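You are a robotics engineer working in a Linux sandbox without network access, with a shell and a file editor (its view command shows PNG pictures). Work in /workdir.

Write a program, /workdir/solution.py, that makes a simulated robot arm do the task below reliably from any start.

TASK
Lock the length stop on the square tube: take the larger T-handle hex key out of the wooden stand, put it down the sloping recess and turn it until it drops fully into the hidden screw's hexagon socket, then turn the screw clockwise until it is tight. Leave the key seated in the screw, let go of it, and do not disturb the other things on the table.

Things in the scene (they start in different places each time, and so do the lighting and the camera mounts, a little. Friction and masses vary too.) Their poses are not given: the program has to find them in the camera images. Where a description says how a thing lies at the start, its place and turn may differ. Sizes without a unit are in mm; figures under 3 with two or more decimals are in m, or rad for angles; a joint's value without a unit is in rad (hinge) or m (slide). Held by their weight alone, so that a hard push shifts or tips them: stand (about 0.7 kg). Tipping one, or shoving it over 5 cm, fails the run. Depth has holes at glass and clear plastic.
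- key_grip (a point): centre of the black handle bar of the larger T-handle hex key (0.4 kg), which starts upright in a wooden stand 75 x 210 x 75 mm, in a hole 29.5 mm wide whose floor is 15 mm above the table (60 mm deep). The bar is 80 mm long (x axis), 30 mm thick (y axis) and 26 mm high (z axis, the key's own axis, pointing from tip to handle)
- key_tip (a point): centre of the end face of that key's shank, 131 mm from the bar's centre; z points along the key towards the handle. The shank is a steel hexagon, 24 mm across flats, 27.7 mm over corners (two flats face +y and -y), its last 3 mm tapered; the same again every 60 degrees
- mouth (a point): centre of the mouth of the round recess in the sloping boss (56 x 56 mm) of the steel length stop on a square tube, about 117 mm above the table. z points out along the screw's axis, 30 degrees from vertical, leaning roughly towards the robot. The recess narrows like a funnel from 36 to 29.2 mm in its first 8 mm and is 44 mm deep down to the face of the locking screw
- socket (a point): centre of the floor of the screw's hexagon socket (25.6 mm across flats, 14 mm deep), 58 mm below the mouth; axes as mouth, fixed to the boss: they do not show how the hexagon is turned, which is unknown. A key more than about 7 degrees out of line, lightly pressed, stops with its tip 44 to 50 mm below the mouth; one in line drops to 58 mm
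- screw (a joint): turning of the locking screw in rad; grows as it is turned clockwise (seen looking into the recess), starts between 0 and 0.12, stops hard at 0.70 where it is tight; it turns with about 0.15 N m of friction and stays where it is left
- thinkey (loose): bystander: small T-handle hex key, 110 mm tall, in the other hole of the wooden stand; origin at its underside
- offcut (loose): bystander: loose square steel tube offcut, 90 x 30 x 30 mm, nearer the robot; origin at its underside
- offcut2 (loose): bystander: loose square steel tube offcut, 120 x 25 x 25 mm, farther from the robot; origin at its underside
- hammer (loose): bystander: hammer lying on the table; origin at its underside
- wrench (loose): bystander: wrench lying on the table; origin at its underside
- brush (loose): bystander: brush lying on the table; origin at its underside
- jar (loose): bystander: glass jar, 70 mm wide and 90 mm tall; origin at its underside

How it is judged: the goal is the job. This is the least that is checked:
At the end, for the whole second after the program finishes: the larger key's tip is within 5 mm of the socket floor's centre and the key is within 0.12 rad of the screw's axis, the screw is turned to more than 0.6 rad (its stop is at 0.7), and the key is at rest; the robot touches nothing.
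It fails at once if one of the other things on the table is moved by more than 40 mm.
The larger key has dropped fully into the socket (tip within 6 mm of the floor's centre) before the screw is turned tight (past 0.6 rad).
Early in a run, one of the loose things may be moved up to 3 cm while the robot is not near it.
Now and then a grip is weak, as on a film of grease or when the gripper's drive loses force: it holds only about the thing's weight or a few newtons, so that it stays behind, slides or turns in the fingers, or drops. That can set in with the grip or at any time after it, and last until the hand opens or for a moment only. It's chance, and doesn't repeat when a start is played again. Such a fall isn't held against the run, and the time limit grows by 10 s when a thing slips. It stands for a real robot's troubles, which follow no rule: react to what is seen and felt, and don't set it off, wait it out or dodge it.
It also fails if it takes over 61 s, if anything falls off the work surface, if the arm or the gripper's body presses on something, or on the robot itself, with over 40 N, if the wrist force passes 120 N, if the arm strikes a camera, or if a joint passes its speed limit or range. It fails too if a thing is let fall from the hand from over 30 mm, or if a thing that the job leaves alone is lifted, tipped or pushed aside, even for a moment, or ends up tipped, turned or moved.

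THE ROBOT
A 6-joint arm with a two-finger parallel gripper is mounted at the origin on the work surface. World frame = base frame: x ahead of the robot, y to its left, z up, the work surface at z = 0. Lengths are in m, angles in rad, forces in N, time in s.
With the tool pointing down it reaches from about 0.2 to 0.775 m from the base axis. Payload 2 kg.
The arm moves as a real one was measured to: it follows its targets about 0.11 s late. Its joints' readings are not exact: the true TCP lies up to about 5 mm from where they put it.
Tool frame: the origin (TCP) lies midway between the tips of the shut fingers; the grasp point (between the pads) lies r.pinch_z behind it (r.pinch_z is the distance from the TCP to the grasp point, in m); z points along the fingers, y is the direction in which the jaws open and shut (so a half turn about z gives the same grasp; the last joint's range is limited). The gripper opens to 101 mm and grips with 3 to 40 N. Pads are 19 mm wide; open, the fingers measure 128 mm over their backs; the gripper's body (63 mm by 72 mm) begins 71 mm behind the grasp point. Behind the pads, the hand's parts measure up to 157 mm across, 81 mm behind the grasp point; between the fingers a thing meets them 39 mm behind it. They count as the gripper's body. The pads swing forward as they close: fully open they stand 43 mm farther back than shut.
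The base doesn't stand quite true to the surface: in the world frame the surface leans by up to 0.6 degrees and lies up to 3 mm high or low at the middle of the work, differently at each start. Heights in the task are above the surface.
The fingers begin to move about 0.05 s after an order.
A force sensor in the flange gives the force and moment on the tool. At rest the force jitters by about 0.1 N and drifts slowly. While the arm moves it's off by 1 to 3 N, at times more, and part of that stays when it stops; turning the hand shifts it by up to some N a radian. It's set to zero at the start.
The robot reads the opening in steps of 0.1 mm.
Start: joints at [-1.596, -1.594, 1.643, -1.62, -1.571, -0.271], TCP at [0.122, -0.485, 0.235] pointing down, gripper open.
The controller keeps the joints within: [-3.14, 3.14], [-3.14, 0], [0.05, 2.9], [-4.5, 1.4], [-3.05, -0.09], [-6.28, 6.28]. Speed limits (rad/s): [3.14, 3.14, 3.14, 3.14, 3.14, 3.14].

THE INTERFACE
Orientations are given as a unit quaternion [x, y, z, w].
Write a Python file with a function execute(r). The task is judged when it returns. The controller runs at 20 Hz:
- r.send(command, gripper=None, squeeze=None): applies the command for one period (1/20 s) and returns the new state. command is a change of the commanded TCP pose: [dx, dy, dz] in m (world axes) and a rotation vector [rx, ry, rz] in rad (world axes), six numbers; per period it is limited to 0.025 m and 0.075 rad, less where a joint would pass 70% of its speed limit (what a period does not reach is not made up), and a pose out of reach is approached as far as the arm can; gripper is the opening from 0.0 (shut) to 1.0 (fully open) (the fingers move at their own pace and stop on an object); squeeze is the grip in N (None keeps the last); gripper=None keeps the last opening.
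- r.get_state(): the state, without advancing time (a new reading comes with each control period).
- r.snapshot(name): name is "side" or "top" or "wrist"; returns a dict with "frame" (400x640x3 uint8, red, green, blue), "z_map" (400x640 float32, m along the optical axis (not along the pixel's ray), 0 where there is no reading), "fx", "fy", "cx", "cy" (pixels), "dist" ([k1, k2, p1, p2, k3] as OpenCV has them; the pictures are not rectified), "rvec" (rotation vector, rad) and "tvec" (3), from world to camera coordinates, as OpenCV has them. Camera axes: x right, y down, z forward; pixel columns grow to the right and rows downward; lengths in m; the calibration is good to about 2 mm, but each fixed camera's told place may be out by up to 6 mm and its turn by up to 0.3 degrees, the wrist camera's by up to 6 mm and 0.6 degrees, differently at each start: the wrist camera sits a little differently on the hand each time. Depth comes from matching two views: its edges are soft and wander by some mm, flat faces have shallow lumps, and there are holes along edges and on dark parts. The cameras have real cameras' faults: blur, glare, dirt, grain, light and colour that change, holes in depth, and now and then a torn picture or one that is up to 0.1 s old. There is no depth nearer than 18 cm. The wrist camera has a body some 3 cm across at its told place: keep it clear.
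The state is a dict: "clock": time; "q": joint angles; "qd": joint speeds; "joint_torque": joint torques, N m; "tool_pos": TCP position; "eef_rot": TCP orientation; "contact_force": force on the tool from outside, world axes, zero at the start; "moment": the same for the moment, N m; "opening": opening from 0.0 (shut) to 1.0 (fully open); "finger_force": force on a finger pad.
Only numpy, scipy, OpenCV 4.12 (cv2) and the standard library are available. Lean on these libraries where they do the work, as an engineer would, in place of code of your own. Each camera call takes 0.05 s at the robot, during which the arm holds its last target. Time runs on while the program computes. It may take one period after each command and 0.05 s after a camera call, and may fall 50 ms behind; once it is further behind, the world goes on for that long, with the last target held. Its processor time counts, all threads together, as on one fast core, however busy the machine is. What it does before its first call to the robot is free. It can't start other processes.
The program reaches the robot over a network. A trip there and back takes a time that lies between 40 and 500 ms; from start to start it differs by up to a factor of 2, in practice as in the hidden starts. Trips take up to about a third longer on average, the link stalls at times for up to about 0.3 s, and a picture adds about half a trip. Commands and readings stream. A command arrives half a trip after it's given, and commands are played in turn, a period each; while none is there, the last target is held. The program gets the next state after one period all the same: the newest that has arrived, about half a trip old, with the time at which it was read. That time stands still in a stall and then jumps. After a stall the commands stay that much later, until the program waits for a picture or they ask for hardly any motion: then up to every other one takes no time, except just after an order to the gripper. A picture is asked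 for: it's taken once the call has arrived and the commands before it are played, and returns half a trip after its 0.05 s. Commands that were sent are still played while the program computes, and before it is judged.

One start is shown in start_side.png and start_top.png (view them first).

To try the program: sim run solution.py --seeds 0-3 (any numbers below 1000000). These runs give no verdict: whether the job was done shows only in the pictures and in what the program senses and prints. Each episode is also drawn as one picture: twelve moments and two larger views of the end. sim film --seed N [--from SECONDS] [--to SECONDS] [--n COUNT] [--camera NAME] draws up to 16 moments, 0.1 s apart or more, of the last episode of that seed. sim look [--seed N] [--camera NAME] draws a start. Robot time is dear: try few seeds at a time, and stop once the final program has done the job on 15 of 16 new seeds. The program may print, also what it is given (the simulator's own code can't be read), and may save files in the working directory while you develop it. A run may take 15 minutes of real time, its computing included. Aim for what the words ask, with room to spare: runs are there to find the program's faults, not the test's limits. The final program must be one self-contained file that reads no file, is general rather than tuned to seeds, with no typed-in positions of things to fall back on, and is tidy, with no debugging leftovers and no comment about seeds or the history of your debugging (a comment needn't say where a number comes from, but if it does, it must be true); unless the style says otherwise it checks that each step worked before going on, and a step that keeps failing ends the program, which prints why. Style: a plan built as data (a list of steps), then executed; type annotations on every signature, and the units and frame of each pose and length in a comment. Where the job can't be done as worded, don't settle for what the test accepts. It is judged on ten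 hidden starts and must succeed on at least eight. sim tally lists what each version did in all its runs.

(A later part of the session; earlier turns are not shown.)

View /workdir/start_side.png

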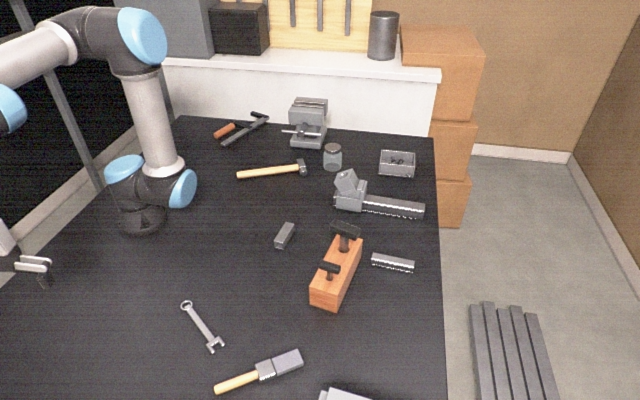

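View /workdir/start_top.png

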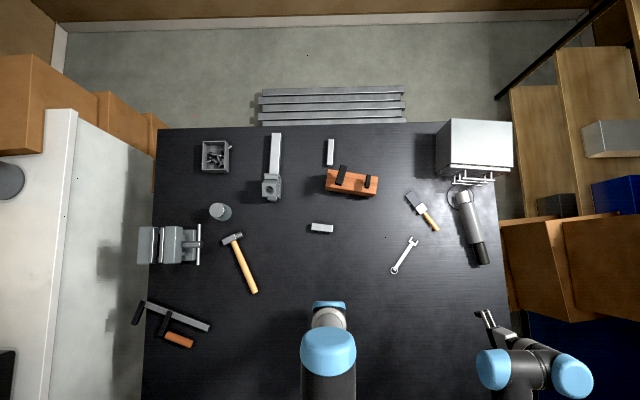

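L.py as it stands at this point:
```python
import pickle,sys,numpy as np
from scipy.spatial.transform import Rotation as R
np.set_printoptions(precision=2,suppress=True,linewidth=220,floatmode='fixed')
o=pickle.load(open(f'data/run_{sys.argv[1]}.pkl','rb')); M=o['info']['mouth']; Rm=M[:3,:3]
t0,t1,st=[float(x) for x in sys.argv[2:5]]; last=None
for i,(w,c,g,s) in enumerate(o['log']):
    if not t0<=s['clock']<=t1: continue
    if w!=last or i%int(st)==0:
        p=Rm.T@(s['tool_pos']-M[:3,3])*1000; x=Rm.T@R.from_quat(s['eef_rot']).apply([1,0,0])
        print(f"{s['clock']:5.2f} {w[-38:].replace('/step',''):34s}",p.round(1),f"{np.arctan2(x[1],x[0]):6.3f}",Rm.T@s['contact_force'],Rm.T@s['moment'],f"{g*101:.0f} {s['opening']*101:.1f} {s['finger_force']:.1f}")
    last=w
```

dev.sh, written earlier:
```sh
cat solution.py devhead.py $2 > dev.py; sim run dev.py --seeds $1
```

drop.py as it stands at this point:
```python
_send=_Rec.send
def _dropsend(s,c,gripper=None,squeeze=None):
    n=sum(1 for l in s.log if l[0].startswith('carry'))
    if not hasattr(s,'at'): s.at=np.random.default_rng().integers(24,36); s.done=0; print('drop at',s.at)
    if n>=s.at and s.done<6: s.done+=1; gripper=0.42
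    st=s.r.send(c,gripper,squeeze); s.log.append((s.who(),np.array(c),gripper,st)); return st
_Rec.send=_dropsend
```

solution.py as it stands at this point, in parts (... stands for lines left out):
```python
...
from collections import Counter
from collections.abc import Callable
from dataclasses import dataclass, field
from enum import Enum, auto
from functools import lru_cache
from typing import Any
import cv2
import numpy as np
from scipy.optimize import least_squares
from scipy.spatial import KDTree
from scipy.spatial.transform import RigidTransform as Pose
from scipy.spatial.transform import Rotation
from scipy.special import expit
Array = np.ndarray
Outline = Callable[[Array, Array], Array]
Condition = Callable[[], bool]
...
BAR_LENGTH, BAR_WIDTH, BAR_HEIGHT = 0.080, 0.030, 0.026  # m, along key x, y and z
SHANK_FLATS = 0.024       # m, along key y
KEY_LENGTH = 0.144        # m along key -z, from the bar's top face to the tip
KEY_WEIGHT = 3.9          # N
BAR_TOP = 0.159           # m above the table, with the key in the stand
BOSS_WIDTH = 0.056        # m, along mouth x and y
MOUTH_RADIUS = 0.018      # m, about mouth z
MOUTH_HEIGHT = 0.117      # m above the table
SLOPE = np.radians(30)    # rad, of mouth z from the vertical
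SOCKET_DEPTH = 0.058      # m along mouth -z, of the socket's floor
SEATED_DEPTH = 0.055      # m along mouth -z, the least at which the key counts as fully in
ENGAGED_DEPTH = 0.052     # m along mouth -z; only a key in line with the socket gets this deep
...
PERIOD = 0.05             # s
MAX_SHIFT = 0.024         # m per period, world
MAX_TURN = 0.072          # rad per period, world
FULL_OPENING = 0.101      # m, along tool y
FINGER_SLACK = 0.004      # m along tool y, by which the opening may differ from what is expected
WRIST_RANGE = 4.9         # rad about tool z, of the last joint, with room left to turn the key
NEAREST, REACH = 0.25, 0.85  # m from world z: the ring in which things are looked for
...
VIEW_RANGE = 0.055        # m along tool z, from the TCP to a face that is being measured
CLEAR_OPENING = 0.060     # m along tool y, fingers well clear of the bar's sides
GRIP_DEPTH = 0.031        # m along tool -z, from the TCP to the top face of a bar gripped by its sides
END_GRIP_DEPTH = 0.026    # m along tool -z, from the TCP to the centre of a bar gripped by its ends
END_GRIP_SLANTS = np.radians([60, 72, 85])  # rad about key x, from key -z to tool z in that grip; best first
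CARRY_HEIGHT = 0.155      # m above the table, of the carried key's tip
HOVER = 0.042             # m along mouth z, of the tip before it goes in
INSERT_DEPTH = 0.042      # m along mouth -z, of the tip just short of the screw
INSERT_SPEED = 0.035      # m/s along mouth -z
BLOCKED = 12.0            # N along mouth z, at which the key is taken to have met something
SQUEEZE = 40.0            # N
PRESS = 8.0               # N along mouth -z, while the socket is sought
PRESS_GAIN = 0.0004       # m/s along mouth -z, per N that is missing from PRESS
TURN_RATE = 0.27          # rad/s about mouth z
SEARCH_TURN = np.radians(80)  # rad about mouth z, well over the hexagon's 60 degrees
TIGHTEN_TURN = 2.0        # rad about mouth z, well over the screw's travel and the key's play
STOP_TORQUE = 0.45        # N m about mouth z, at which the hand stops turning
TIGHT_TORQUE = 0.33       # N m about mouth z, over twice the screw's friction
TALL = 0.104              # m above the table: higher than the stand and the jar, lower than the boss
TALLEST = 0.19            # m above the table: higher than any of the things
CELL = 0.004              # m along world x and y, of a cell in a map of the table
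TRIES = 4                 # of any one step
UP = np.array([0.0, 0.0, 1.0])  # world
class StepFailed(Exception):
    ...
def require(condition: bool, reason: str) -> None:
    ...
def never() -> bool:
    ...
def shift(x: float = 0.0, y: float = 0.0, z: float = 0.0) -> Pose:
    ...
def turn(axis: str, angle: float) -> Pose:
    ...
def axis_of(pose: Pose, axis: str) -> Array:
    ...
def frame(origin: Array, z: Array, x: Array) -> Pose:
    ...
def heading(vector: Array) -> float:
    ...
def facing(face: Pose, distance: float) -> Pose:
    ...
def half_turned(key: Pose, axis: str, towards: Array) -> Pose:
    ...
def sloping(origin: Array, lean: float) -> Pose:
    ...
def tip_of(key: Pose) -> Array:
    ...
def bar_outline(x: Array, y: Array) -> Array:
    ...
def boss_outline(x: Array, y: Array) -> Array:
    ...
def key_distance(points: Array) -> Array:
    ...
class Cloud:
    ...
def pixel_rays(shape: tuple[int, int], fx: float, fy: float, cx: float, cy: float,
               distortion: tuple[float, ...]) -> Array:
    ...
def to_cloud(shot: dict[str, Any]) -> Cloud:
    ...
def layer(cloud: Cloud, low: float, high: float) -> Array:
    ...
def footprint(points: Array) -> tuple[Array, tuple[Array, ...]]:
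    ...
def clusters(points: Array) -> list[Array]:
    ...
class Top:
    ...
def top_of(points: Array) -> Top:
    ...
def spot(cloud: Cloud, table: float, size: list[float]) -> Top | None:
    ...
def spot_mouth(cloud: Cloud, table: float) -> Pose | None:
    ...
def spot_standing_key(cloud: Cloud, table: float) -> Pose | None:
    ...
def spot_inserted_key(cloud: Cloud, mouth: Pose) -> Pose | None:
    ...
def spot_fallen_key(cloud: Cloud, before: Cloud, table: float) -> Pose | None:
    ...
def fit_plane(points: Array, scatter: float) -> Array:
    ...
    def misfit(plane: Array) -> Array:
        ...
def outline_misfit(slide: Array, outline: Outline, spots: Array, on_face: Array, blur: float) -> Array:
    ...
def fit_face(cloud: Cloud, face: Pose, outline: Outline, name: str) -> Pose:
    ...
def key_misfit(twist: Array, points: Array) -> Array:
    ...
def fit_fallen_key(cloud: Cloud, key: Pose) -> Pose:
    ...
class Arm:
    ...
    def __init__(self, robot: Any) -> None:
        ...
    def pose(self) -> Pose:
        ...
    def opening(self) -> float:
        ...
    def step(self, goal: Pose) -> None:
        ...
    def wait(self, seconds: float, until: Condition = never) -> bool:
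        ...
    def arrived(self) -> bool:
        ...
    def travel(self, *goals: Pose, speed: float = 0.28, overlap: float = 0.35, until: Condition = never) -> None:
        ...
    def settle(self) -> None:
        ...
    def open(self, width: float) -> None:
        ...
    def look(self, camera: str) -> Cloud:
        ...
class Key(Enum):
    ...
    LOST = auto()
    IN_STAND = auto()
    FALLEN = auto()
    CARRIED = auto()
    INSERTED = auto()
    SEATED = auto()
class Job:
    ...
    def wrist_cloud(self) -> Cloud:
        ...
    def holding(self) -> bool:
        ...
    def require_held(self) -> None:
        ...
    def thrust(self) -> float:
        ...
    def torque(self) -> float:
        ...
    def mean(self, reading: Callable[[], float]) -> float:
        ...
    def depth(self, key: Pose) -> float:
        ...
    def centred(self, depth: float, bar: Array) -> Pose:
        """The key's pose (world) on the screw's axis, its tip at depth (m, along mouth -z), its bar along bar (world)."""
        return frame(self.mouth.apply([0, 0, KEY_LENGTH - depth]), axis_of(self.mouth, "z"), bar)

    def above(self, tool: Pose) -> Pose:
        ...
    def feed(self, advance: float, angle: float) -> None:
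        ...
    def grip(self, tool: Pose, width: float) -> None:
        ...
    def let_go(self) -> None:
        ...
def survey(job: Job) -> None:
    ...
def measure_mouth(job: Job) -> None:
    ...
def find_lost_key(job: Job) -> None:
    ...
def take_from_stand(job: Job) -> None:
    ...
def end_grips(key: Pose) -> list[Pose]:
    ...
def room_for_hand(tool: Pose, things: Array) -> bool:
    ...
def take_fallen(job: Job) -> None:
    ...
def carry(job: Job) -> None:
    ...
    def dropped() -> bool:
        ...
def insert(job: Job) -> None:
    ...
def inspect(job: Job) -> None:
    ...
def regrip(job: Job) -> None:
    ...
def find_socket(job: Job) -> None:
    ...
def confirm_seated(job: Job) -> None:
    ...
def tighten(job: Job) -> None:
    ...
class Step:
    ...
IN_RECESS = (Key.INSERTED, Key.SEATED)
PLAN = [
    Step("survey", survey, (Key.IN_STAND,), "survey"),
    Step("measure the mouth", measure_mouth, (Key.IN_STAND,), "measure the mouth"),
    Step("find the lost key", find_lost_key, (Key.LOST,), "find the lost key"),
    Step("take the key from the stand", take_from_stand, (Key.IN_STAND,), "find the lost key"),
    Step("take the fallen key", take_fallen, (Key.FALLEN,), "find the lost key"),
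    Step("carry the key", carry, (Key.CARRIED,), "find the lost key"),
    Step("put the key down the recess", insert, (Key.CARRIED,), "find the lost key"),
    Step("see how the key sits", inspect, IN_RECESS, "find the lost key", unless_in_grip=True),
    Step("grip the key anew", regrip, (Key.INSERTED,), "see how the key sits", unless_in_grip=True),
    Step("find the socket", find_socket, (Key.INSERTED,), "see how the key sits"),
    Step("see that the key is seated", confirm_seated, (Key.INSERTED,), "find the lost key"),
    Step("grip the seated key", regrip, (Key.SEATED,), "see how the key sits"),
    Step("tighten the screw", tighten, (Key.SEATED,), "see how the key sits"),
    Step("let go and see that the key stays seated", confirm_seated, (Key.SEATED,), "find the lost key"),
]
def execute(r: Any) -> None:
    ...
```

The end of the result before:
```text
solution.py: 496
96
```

```bash
cd /workdir; sed -n 496p solution.py; python3 - <<'E'
s=open('solution.py').read()
a='''        """The key's pose (world) on the screw's axis, its tip at depth (m, along mouth -z), its bar along bar (world)."""'''
assert a in s
s=s.replace(a,'''        """The key's pose (world) on the screw's axis, tip at depth (m, along mouth -z), x nearest to bar (world)."""''')
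open('solution.py','w').write(s)
E
sed 's/np.random.default_rng().integers(24,36)/7/' drop.py > drop_a.py; sed 's/np.random.default_rng().integers(24,36)/44/' drop.py > drop_b.py
cat > miss.py <<'E'
_grip=Job.grip
def _badgrip(self,tool,width):
    _grip(self,tool,width)
    if self.where is Key.IN_STAND: self.held=self.held*shift(x=0.009)
Job.grip=_badgrip
E
bash dev.sh 12 drop_a.py; bash dev.sh 13 drop_b.py; bash dev.sh 14 miss.py
```

```text
        """The key's pose (world) on the screw's axis, its tip at depth (m, along mouth -z), its bar along bar (world)."""
seed 12: ran (39.23 s, 0.48 s of it while the program computed)
  peaks (forces smoothed over 0.04 s; joint_speed as a share of its limit): {'wrist_N': 8.06, 'joint_speed': 0.43}
  printed:
    drop at 7
    10.3 s, carry the key: the key has left the fingers
    Done: the screw stopped the key at 1.16 N m, and the key's tip is 57.9 mm below the mouth.
    log 516_160 cam [0.0029 0.0004 0.    ]
    weak ('carry', 10.12, 0) ('carry', 10.22, 0) ('carry', 10.32, 0) 5
seed 12 drawn, picture: /workdir/pics/film_19_12.png
1 run
seed 13: stopped at 30.50 s: the arm or the gripper's body pressed on something with over 40 N (30.5 s, 0.52 s of it while the program computed)
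  peaks (forces smoothed over 0.04 s; joint_speed as a share of its limit): {'wrist_N': 59.96, 'joint_speed': 0.7}
  printed:
    drop at 44
    12.5 s, carry the key: the key has left the fingers
    22.1 s, take the fallen key: the arm cannot get there
    log 482_026 cam [0.0013 0.0047 0.    ]
    weak ('carry', 12.17, 0) ('carry', 12.32, 0) ('carry', 12.42, 0) 6
seed 13 drawn, picture: /workdir/pics/film_20_13.png
1 run
seed 14: ran (43.88 s, 0.7 s of it while the program computed)
  peaks (forces smoothed over 0.04 s; joint_speed as a share of its limit): {'wrist_N': 82.7, 'joint_speed': 0.42}
  printed:
    Done: the screw stopped the key at 0.94 N m, and the key's tip is 57.5 mm below the mouth.
    log 547_247 cam [-0.0011  0.0022  0.    ]
seed 14 drawn, picture: /workdir/pics/film_21_14.png
1 run
```

View /workdir/pics/film_20_13.png

```bash
cd /workdir; python3 - <<'E'
import pickle,numpy as np
np.set_printoptions(precision=2,suppress=True,linewidth=200)
o=pickle.load(open('data/run_482_026.pkl','rb')); print(o['info']['key'])
for w,c,g,s in o['log'][230::8]: print(round(s['clock'],1),w[-40:],s['q'],s['tool_pos'],s['contact_force'])
E
python3 L.py 547_247 12 30 4
```

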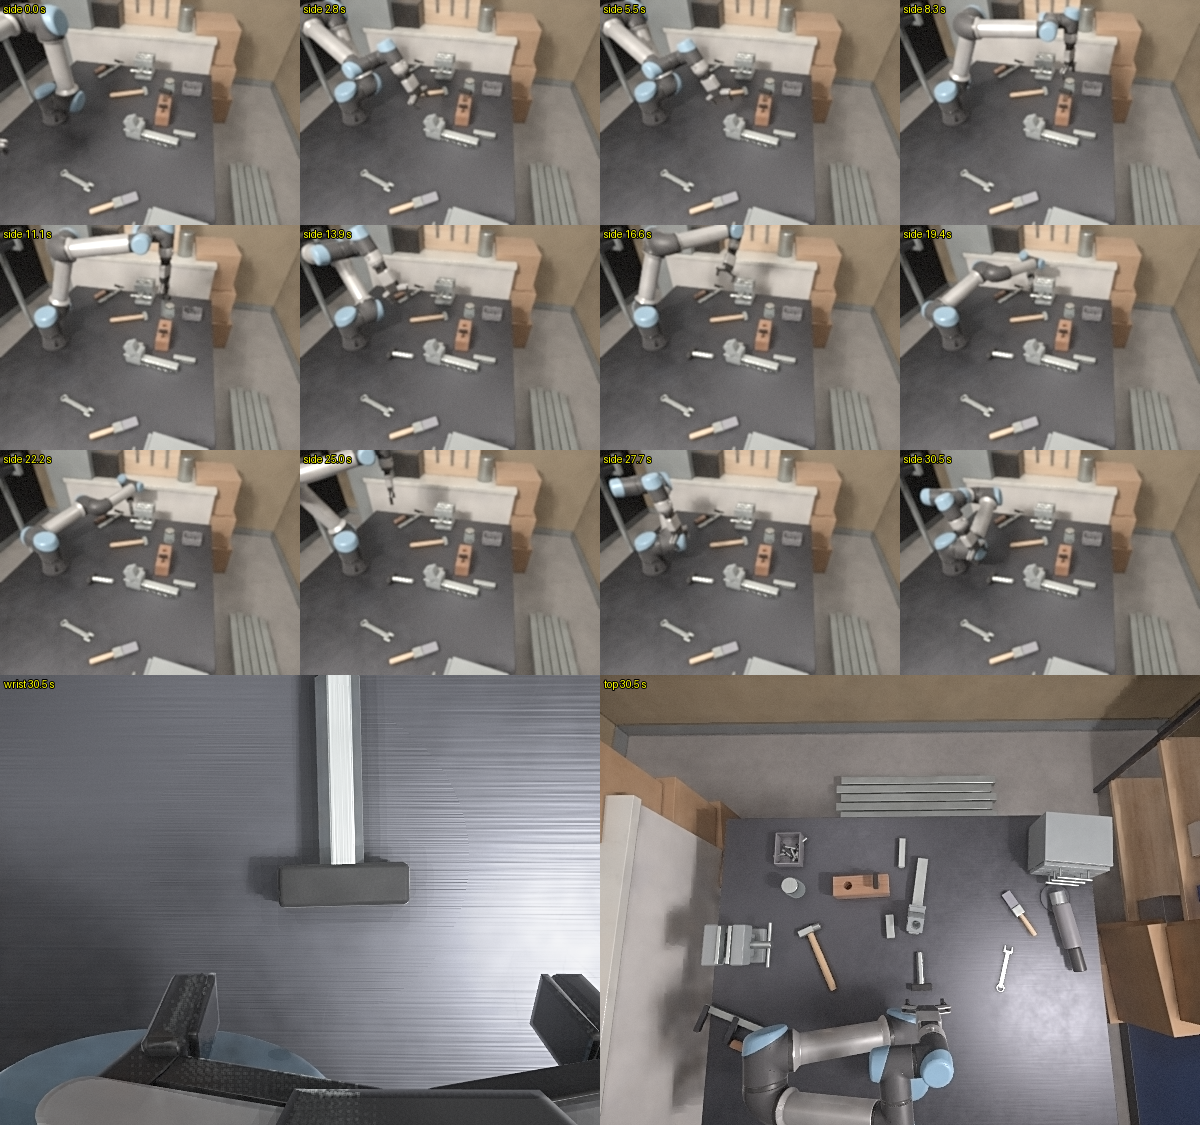

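```text
[[ 0.05  0.03 -1.    0.24]
 [-1.    0.   -0.05 -0.05]
 [ 0.    1.    0.03  0.02]
 [ 0.    0.    0.    1.  ]]
12.6 find_lost_key/let_go/open/wait/step [-0.54 -2.26  2.23 -2.   -1.39  1.21] [ 0.41 -0.01  0.25] [-1.1   2.48 -2.52]
13.0 find_lost_key/let_go/open/wait/step [-0.54 -2.26  2.23 -2.   -1.39  1.21] [ 0.41 -0.01  0.25] [-0.87  2.65 -1.79]
13.4 find_lost_key/let_go/travel/step [-0.54 -2.26  2.23 -1.99 -1.38  1.21] [ 0.4  -0.01  0.25] [-0.6   2.26 -2.49]
13.7 find_lost_key/travel/step [-0.6  -2.33  2.12 -1.8  -1.36  1.16] [ 0.38 -0.01  0.3 ] [-0.61  2.65  0.08]
14.2 find_lost_key/travel/step [-0.59 -2.31  2.06 -1.72 -1.38  1.16] [ 0.37 -0.01  0.31] [-0.65  3.19 -2.31]
14.6 find_lost_key/look/settle/wait/step [-0.45 -2.03  1.8  -1.37 -1.56  1.26] [ 0.33 -0.01  0.3 ] [ 3.26  1.58 -0.96]
15.3 take_fallen/travel/step [-0.45 -2.01  1.79 -1.35 -1.57  1.26] [ 0.33 -0.01  0.3 ] [1.79 1.   0.16]
15.7 take_fallen/travel/step [-0.26 -1.96  1.77 -1.35 -1.64  1.36] [0.33 0.03 0.3 ] [ 2.17 -0.49  0.23]
16.1 take_fallen/travel/step [ 0.22 -1.72  1.62 -1.26 -1.81  1.58] [0.34 0.13 0.29] [2.97 1.43 1.67]
16.5 take_fallen/travel/step [ 0.64 -1.28  1.23 -1.   -1.93  1.68] [0.35 0.28 0.27] [2.42 3.5  0.31]
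16.9 take_fallen/travel/step [ 0.9  -0.72  0.49 -0.53 -2.03  1.61] [0.35 0.43 0.25] [ 3.37  4.2  -0.38]
17.3 take_fallen/travel/step [ 1.03 -0.41  0.05 -0.27 -2.14  1.48] [0.34 0.48 0.22] [1.89 3.27 0.92]
17.6 take_fallen/travel/step [ 1.11 -0.33  0.11 -0.34 -2.22  1.37] [0.34 0.52 0.16] [0.24 4.27 1.68]
18.1 fallen/wrist_cloud/look/settle/wait/step [ 1.11 -0.33  0.41 -0.63 -2.23  1.36] [0.34 0.52 0.04] [1.82 2.83 0.39]
18.5 fallen/wrist_cloud/look/settle/wait/step [ 1.11 -0.33  0.42 -0.64 -2.23  1.36] [0.34 0.53 0.04] [1.51 2.49 0.26]
18.9 fallen/wrist_cloud/look/settle/wait/step [ 1.11 -0.33  0.42 -0.64 -2.23  1.36] [0.34 0.53 0.04] [1.42 2.59 0.45]
19.3 fallen/wrist_cloud/look/settle/wait/step [ 1.11 -0.33  0.42 -0.64 -2.23  1.36] [0.34 0.53 0.04] [1.33 2.64 0.16]
19.7 llen/wrist_cloud/look/settle/travel/step [ 1.12 -0.29  0.35 -0.6  -2.23  1.36] [0.34 0.53 0.04] [ 1.41  1.34 -0.59]
20.1 llen/wrist_cloud/look/settle/travel/step [ 1.13 -0.15  0.05 -0.43 -2.25  1.34] [0.34 0.54 0.05] [ 1.3   2.06 -0.32]
20.5 llen/wrist_cloud/look/settle/travel/step [ 1.14 -0.15  0.05 -0.42 -2.28  1.3 ] [0.34 0.55 0.06] [ 2.08  2.35 -0.59]
20.9 fallen/wrist_cloud/look/settle/wait/step [ 1.15 -0.15  0.05 -0.41 -2.29  1.29] [0.34 0.55 0.06] [ 1.54  1.88 -0.68]
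21.3 fallen/wrist_cloud/look/settle/wait/step [ 1.15 -0.15  0.05 -0.41 -2.29  1.29] [0.34 0.55 0.06] [ 1.46  1.78 -0.55]
21.5 fallen/wrist_cloud/look/settle/wait/step [ 1.15 -0.15  0.05 -0.41 -2.29  1.29] [0.34 0.55 0.06] [ 1.78  1.8  -0.69]
22.1 fallen/wrist_cloud/look/settle/wait/step [ 1.15 -0.15  0.05 -0.41 -2.29  1.29] [0.34 0.55 0.06] [ 1.48  1.86 -0.34]
22.5 find_lost_key/travel/step [ 1.15 -0.2   0.05 -0.37 -2.3   1.28] [0.34 0.55 0.09] [ 1.41  4.58 -2.19]
22.9 find_lost_key/travel/step [ 1.14 -0.58  0.42 -0.5  -2.27  1.19] [0.33 0.51 0.22] [3.81 2.28 2.89]
23.3 find_lost_key/travel/step [ 1.07 -1.2   1.21 -1.1  -2.1   0.88] [0.27 0.43 0.25] [ 0.78 -2.56  1.66]
23.7 find_lost_key/travel/step [ 0.87 -1.7   1.64 -1.38 -1.83  0.56] [0.21 0.33 0.27] [ 3.93 -3.25 -0.36]
24.1 find_lost_key/look/settle/wait/step [ 0.65 -1.98  1.81 -1.39 -1.63  0.31] [0.18 0.28 0.29] [ 4.07 -3.74 -0.49]
24.5 find_lost_key/look/settle/wait/step [ 0.65 -1.98  1.81 -1.39 -1.63  0.3 ] [0.18 0.28 0.29] [ 3.75 -3.29 -0.56]
24.9 find_lost_key/look/settle/wait/step [ 0.65 -1.98  1.81 -1.39 -1.63  0.3 ] [0.18 0.28 0.29] [ 3.53 -3.46 -0.8 ]
25.3 find_lost_key/look/settle/travel/step [ 0.65 -1.98  1.81 -1.39 -1.63  0.3 ] [0.18 0.28 0.29] [ 3.81 -3.1  -0.73]
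25.7 find_lost_key/look/settle/wait/step [ 0.61 -2.    1.8  -1.36 -1.59  0.27] [0.18 0.28 0.3 ] [ 4.54 -3.58 -0.41]
26.4 take_fallen/travel/step [ 0.6  -2.01  1.79 -1.35 -1.57  0.25] [0.17 0.28 0.3 ] [ 4.32 -2.82  0.06]
26.9 take_fallen/travel/step [ 0.38 -2.16  1.91 -1.36 -1.58  0.1 ] [0.19 0.22 0.29] [ 2.04 -2.17 -0.74]
27.3 take_fallen/travel/step [-0.16 -2.4   2.05 -1.34 -1.53 -0.33] [0.22 0.11 0.26] [ 2.45 -4.22  0.95]
27.6 fallen/wrist_cloud/look/settle/wait/step [-0.93 -2.55  2.21 -1.33 -1.39 -0.96] [ 0.24 -0.    0.21] [ 2.73 -5.37 -0.28]
28.1 fallen/wrist_cloud/look/settle/wait/step [-1.06 -2.6   2.39 -1.46 -1.36 -1.06] [ 0.25 -0.03  0.15] [ 2.27 -3.26  0.23]
28.4 fallen/wrist_cloud/look/settle/wait/step [-1.06 -2.6   2.4  -1.46 -1.36 -1.06] [ 0.25 -0.03  0.15] [ 1.34 -3.58  0.77]
28.8 fallen/wrist_cloud/look/settle/wait/step [-1.06 -2.6   2.4  -1.46 -1.36 -1.06] [ 0.25 -0.03  0.15] [ 1.63 -3.54  0.64]
29.3 llen/wrist_cloud/look/settle/travel/step [-1.06 -2.6   2.4  -1.46 -1.36 -1.06] [ 0.25 -0.03  0.15] [ 1.72 -3.89  0.73]
29.6 fallen/wrist_cloud/look/settle/wait/step [-1.11 -2.58  2.4  -1.48 -1.35 -1.1 ] [ 0.25 -0.04  0.14] [ 2.01 -4.11 -0.87]
30.3 take_fallen/travel/step [-1.14 -2.59  2.41 -1.47 -1.34 -1.13] [ 0.25 -0.05  0.14] [ 3.57 -3.23  1.66]
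12.02 carry/travel                       [ -82.40 -179.30  128.30]  2.030 [ 3.11 -0.05 -2.37] [ 0.06 -0.05  0.04] 0 29.0 36.7
12.22 carry/travel                       [ -49.20 -113.90  147.50]  1.850 [ 1.58 -1.17 -5.97] [ 0.09 -0.12  0.06] 0 29.0 36.7
12.41 carry/travel                       [-23.50 -62.20 158.30]  1.710 [ 3.42  0.04 -4.42] [ 0.19 -0.38  0.10] 0 29.0 36.7
12.61 carry/travel                       [ -5.70 -25.00 158.10]  1.610 [ 2.69  0.42 -3.74] [ 0.26 -1.32  0.06] 0 29.0 36.7
12.72 carry/settle/wait                  [ -0.70 -14.00 156.10]  1.581 [ 3.47 -0.18 -5.38] [ 0.28 -1.77  0.04] 0 29.0 36.8
12.82 carry/settle/wait                  [  1.10 -10.10 154.80]  1.571 [ 2.57 -0.34 -5.04] [ 0.11 -1.94  0.01] 0 29.0 36.8
12.97 insert/feed                        [  0.80  -9.20 154.70]  1.570 [ 2.36 -1.45 -4.59] [ 0.02 -1.84  0.02] 0 29.0 36.8
13.02 insert/feed                        [  0.70  -9.20 154.60]  1.570 [ 2.19 -1.46 -4.89] [ 0.02 -1.82  0.02] 0 29.0 36.8
13.22 insert/feed                        [  0.60  -9.20 151.40]  1.570 [ 1.81 -1.02 -4.27] [ 0.01 -1.84  0.00] 0 29.0 36.8
13.42 insert/feed                        [  0.60  -9.20 144.40]  1.570 [ 3.34 -0.67 -4.70] [ 0.02 -1.83  0.01] 0 29.0 36.8
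13.61 insert/feed                        [  0.60  -9.20 137.70]  1.570 [ 1.78  0.39 -4.50] [-0.00 -1.82 -0.00] 0 29.0 36.8
13.80 insert/feed                        [  0.60  -9.20 131.00]  1.570 [ 2.69 -0.66 -4.83] [ 0.01 -1.85  0.02] 0 29.0 36.8
14.00 insert/feed                        [  0.60  -9.20 124.00]  1.570 [ 1.47 -0.19 -5.05] [ 0.01 -1.85 -0.01] 0 29.0 36.8
14.22 insert/feed                        [  0.60  -9.20 116.40]  1.570 [ 1.82 -1.25 -5.39] [ 0.01 -1.83  0.01] 0 29.0 36.8
14.37 insert/travel                      [  0.10  -8.20 112.30]  1.571 [ 5.14 -1.28 33.32] [-0.52 -3.58  0.00] 0 29.0 41.5
14.41 insert/travel                      [ -0.30  -7.40 111.80]  1.572 [ 5.97 -0.34 46.70] [-0.34 -3.82  0.01] 0 29.0 43.2
14.62 insert/travel                      [ -1.30  -6.10 111.20]  1.574 [ 3.80  1.05 44.53] [ 0.38 -2.69 -0.01] 0 29.0 44.0
14.77 insert/wait                        [  0.20  -8.50 112.60]  1.571 [ 2.44  1.01 -2.32] [ 0.25 -1.78 -0.02] 0 29.0 38.3
14.82 insert/wait                        [  0.90  -9.20 113.10]  1.570 [ 2.32 -0.29 -5.33] [-0.11 -1.95 -0.01] 0 29.0 38.0
14.92 insert/travel                      [  1.10  -9.40 114.30]  1.570 [ 1.86 -0.20 -4.60] [ 0.03 -1.84 -0.01] 0 29.0 38.0
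15.02 insert/travel                      [  1.10  -9.40 114.50]  1.569 [ 2.13  0.19 -4.69] [ 0.02 -1.83 -0.00] 0 29.0 38.0
15.22 insert/travel                      [  1.20  -9.50 117.60]  1.569 [ 2.20 -0.76 -4.57] [ 0.01 -1.84 -0.00] 0 29.0 38.0
15.42 insert/travel                      [  1.10  -9.10 124.70]  1.570 [ 2.22 -0.23 -4.63] [-0.03 -1.84 -0.01] 0 29.0 38.0
15.62 insert/settle/wait                 [  0.80  -5.40 136.20]  1.570 [ 2.30 -0.49 -4.96] [ 0.03 -1.84  0.00] 0 29.0 38.0
15.82 insert/feed                        [  0.50  -3.20 142.40]  1.570 [ 2.45 -0.92 -4.44] [ 0.03 -1.83  0.01] 0 29.0 38.0
16.02 insert/feed                        [  0.50  -3.20 140.90]  1.570 [ 2.54 -0.69 -4.71] [ 0.03 -1.84  0.02] 0 29.0 38.0
16.07 insert/feed                        [  0.50  -3.20 139.30]  1.570 [ 2.62 -0.82 -4.65] [ 0.01 -1.84  0.02] 0 29.0 38.0
16.42 insert/feed                        [  0.50  -3.20 131.40]  1.570 [ 1.75  0.54 -4.99] [ 0.03 -1.84 -0.02] 0 29.0 38.0
16.60 insert/feed                        [  0.60  -3.20 125.70]  1.570 [ 2.08 -1.23 -4.68] [ 0.02 -1.83  0.01] 0 29.0 38.0
16.82 insert/feed                        [  0.60  -3.20 118.10]  1.570 [ 2.50  0.12 -3.87] [ 0.00 -1.82 -0.01] 0 29.0 38.0
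17.02 insert/feed                        [  0.60  -3.20 111.10]  1.570 [ 1.51 -0.64 -3.70] [ 0.30 -1.64  0.01] 0 29.0 38.1
17.17 insert/travel                      [ -0.50  -1.10 108.10]  1.573 [ 4.92  1.60 48.09] [ 0.48 -3.51  0.01] 0 29.0 45.3
17.20 insert/travel                      [ -0.80  -0.40 107.70]  1.573 [ 5.97  2.48 58.11] [ 0.67 -3.96  0.02] 0 29.0 47.1
17.38 insert/travel                      [ -0.60  -1.80 100.00]  1.572 [-2.59  4.19 -0.27] [ 2.04 -0.15  0.01] 0 29.0 38.0
17.57 insert/wait                        [ 0.10 -2.60 98.60]  1.571 [-1.82  4.40 -6.37] [ 1.73 -0.21 -0.01] 0 29.0 37.5
17.61 insert/wait                        [  0.10  -2.50 100.30]  1.571 [-0.57  3.26 -6.90] [ 1.56 -0.38  0.01] 0 29.0 37.5
17.82 insert/wait                        [  0.50  -2.30 109.10]  1.571 [ 3.28 -1.16 -4.60] [ 0.02 -1.85  0.00] 0 29.0 37.7
17.92 insert/travel                      [  0.50  -2.30 110.10]  1.571 [ 3.03 -0.41 -5.01] [ 0.01 -1.85 -0.01] 0 29.0 37.7
18.01 insert/travel                      [  0.60  -2.30 110.30]  1.571 [ 2.83 -0.12 -5.18] [ 0.01 -1.84 -0.01] 0 29.0 37.7
18.22 insert/travel                      [  0.60  -2.40 113.60]  1.571 [ 2.44 -0.11 -5.55] [-0.00 -1.85 -0.01] 0 29.0 37.7
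18.41 insert/travel                      [  0.60  -3.20 120.70]  1.571 [ 2.10  1.16 -6.48] [ 0.09 -1.86 -0.02] 0 29.0 37.7
18.62 insert/settle/wait                 [  0.60 -11.00 135.30]  1.570 [ 2.16 -0.73 -5.44] [-0.04 -1.86 -0.00] 0 29.0 37.7
18.82 insert/feed                        [  0.50 -15.00 142.40]  1.570 [ 2.43 -0.63 -4.86] [-0.02 -1.84 -0.01] 0 29.0 37.7
19.01 insert/feed                        [  0.50 -15.10 140.90]  1.570 [ 2.86 -0.32 -4.59] [ 0.01 -1.86  0.00] 0 29.0 37.7
19.22 insert/feed                        [  0.60 -15.20 133.90]  1.570 [ 2.42 -0.10 -5.16] [ 0.02 -1.85 -0.01] 0 29.0 37.7
19.41 insert/feed                        [  0.60 -15.20 127.10]  1.570 [ 1.84 -0.14 -4.34] [-0.01 -1.84 -0.01] 0 29.0 37.7
19.62 insert/feed                        [  0.60 -15.20 119.90]  1.570 [ 2.99 -0.87 -4.69] [ 0.01 -1.84  0.01] 0 29.0 37.7
19.82 insert/feed                        [  0.60 -15.20 112.90]  1.570 [ 2.60 -0.80 -4.98] [-0.00 -1.86  0.01] 0 29.0 37.8
19.92 insert/travel                      [ -0.40 -13.20 111.70]  1.573 [ 5.34 -2.74 54.39] [-0.77 -3.53 -0.03] 0 29.0 45.3
20.02 insert/travel                      [ -1.80 -11.30 110.50]  1.575 [ 5.91  0.98 80.36] [ 0.50 -3.40 -0.07] 0 29.0 50.4
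20.22 insert/travel                      [ -1.40 -12.00 111.30]  1.574 [ 1.87  0.76 36.93] [ 0.19 -1.92 -0.03] 0 29.0 44.3
20.31 insert/wait                        [ -0.50 -13.60 112.10]  1.572 [1.75 0.69 0.92] [ 0.41 -1.39 -0.01] 0 29.0 40.0
20.31 insert/wait                        [ -0.50 -13.60 112.10]  1.572 [1.75 0.69 0.92] [ 0.41 -1.39 -0.01] 0 29.0 40.0
20.62 insert/travel                      [  0.70 -14.50 113.70]  1.571 [ 2.05 -0.14 -4.98] [ 0.00 -1.84 -0.01] 0 29.0 39.7
20.81 insert/travel                      [  0.80 -14.50 114.30]  1.570 [ 2.58 -0.34 -5.33] [ 0.03 -1.84  0.00] 0 29.0 39.7
21.02 insert/travel                      [  0.80 -14.50 120.20]  1.571 [ 1.73 -0.27 -5.15] [-0.02 -1.84 -0.01] 0 29.0 39.7
21.22 insert/travel                      [  0.70  -9.20 129.40]  1.570 [ 2.78 -1.52 -5.28] [-0.05 -1.84  0.00] 0 29.0 39.7
21.32 insert/settle/wait                 [  0.60  -3.30 135.90]  1.570 [ 1.86 -0.16 -5.67] [ 0.06 -1.85  0.01] 0 29.0 39.7
21.41 insert/settle/wait                 [  0.50   1.00 140.60]  1.570 [ 2.02  0.13 -5.54] [ 0.16 -1.86 -0.00] 0 29.0 39.7
21.52 insert/feed                        [  0.60   2.60 142.40]  1.570 [ 2.25  0.59 -5.07] [ 0.04 -1.83 -0.01] 0 29.0 39.7
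21.61 insert/feed                        [  0.60   2.80 142.50]  1.570 [ 1.74 -0.48 -5.18] [ 0.02 -1.86  0.00] 0 29.0 39.7
21.82 insert/feed                        [  0.50   2.80 137.60]  1.570 [ 1.21 -0.43 -5.21] [ 0.01 -1.84 -0.01] 0 29.0 39.7
22.02 insert/feed                        [  0.60   2.80 130.70]  1.570 [ 2.47 -0.50 -4.62] [ 0.02 -1.84  0.01] 0 29.0 39.7
22.21 insert/feed                        [  0.60   2.80 124.00]  1.570 [ 2.17 -1.39 -4.79] [ 0.02 -1.84  0.00] 0 29.0 39.7
22.42 insert/feed                        [  0.60   2.80 116.70]  1.570 [ 2.36 -0.83 -4.35] [ 0.02 -1.83  0.00] 0 29.0 39.7
22.62 insert/feed                        [  0.60   2.80 109.60]  1.570 [ 1.92  0.43 -5.09] [ 0.03 -1.84  0.01] 0 29.0 39.7
22.81 insert/feed                        [ -0.10   3.10 103.40]  1.571 [-2.54  0.36 -0.94] [0.40 0.05 0.01] 0 29.0 39.5
23.02 insert/feed                        [-0.70  3.00 96.20]  1.571 [-4.84  0.60 -2.70] [ 0.36  1.29 -0.01] 0 29.0 38.9
23.22 insert/feed                        [-0.80  3.00 89.20]  1.572 [-4.64 -0.13 -3.26] [0.39 1.34 0.01] 0 29.0 38.9
23.40 insert/feed                        [-0.80  3.00 82.80]  1.572 [-5.45  1.30 -2.80] [0.38 1.36 0.00] 0 29.0 38.9
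23.62 insert/wait                        [-0.80  3.00 75.20]  1.572 [-4.93  0.93 -3.08] [0.36 1.33 0.00] 0 29.0 39.0
23.82 find_socket/feed                   [-0.70  2.90 69.90]  1.571 [-3.90  0.52 -3.19] [0.30 1.16 0.01] 0 29.0 38.8
24.01 find_socket/feed                   [-0.70  2.90 69.50]  1.571 [-4.04  0.61 -2.52] [ 0.23  1.15 -0.01] 0 29.0 38.8
24.20 find_socket/feed                   [-0.70  2.90 69.00]  1.571 [-4.53  0.05 -3.16] [ 0.24  1.15 -0.00] 0 29.0 38.8
24.42 find_socket/feed                   [-0.70  2.90 68.50]  1.571 [-4.45  0.06 -2.59] [0.24 1.14 0.00] 0 29.0 38.8
24.62 find_socket/feed                   [-0.70  2.90 67.90]  1.571 [-4.25  0.48 -2.76] [ 0.23  1.14 -0.00] 0 29.0 38.8
24.82 find_socket/feed                   [-0.70  2.90 67.40]  1.572 [-4.41  0.45 -3.08] [0.23 1.14 0.01] 0 29.0 38.8
25.02 find_socket/feed                   [-0.70  2.90 66.90]  1.571 [-4.59 -0.44 -3.06] [0.24 1.14 0.02] 0 29.0 38.8
25.22 find_socket/feed                   [-0.70  2.90 66.40]  1.572 [-4.53 -0.03 -2.67] [0.23 1.14 0.00] 0 29.0 38.8
25.38 find_socket/feed                   [-0.70  2.90 65.90]  1.571 [-4.02  0.11 -2.92] [0.24 1.14 0.01] 0 29.0 38.8
25.62 find_socket/feed                   [-0.70  2.90 65.40]  1.572 [-3.83 -0.33 -2.78] [0.22 1.12 0.02] 0 29.0 38.8
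25.82 find_socket/feed                   [-0.80  3.00 65.10]  1.572 [-3.19 -0.65  0.07] [0.11 1.00 0.02] 0 29.0 39.1
26.02 find_socket/feed                   [-0.90  3.20 64.80]  1.574 [-3.26 -0.39  5.07] [-0.11  0.72 -0.03] 0 29.0 39.8
26.22 find_socket/feed                   [-1.00  3.30 64.60]  1.619 [-4.56 -1.31  5.72] [-0.27  0.58 -0.05] 0 29.0 40.0
26.42 find_socket/feed                   [-1.10  3.20 64.70]  1.673 [-4.20 -0.70  4.80] [-0.37  0.55 -0.06] 0 29.0 39.9
26.61 find_socket/feed                   [-1.20  3.00 64.70]  1.724 [-4.83 -2.08  4.13] [-0.44  0.49 -0.03] 0 29.0 39.7
26.81 find_socket/feed                   [-1.30  3.00 64.80]  1.778 [-2.35 -1.53  3.79] [-0.51  0.33 -0.02] 0 29.0 39.7
27.02 find_socket/feed                   [-1.40  2.90 64.80]  1.834 [-2.47 -1.53  4.09] [-0.69  0.31 -0.05] 0 29.0 39.7
27.21 find_socket/feed                   [-1.60  2.80 64.80]  1.886 [-3.90 -2.24  3.20] [-0.88  0.44 -0.06] 0 29.0 39.6
27.42 find_socket/feed                   [-1.80  2.60 64.70]  1.942 [-4.18 -2.97  2.74] [-0.98  0.50 -0.06] 0 29.0 39.6
27.62 find_socket/feed                   [-2.00  2.60 64.70]  1.996 [-4.16 -2.57  3.91] [-1.07  0.52 -0.06] 0 29.0 39.7
27.82 find_socket/feed                   [-2.10  2.50 64.70]  2.050 [-1.82 -2.82  5.05] [-1.07  0.46 -0.04] 0 29.0 39.7
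28.01 find_socket/feed                   [-2.20  2.40 64.70]  2.102 [-3.11 -2.05  2.12] [-1.02  0.35 -0.05] 0 29.0 39.5
28.21 find_socket/feed                   [-2.30  2.30 64.60]  2.156 [-3.50 -3.58  2.63] [-1.06  0.27 -0.05] 0 29.0 39.5
28.41 find_socket/feed                   [-2.30  2.20 64.50]  2.210 [-2.04 -3.01  3.29] [-1.12  0.14 -0.02] 0 29.0 39.6
28.62 find_socket/feed                   [-2.20  1.70 64.00]  2.266 [-2.86 -1.82 -5.06] [-0.99  0.29 -0.04] 0 29.0 38.7
28.82 find_socket/feed                   [-2.30  1.70 63.60]  2.285 [-3.08 -1.44 -4.29] [-0.99  0.27 -0.06] 0 29.0 38.7
28.83 find_socket/feed                   [-2.30  1.70 63.60]  2.286 [-3.22 -1.57 -4.38] [-1.00  0.27 -0.05] 0 29.0 38.7
29.20 find_socket/feed                   [-2.30  1.70 62.90]  2.286 [-3.52 -1.78 -4.02] [-1.03  0.30 -0.06] 0 29.0 38.7
29.42 find_socket/feed                   [-2.30  1.70 62.30]  2.286 [-3.53 -1.84 -4.18] [-1.05  0.31 -0.05] 0 29.0 38.8
29.60 find_socket/feed                   [-2.30  1.70 61.70]  2.286 [-3.66 -2.05 -3.13] [-1.06  0.33 -0.07] 0 29.0 38.8
29.81 find_socket/feed                   [-2.30  1.70 61.10]  2.286 [-3.49 -2.77 -3.33] [-1.06  0.33 -0.06] 0 29.0 38.8
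```

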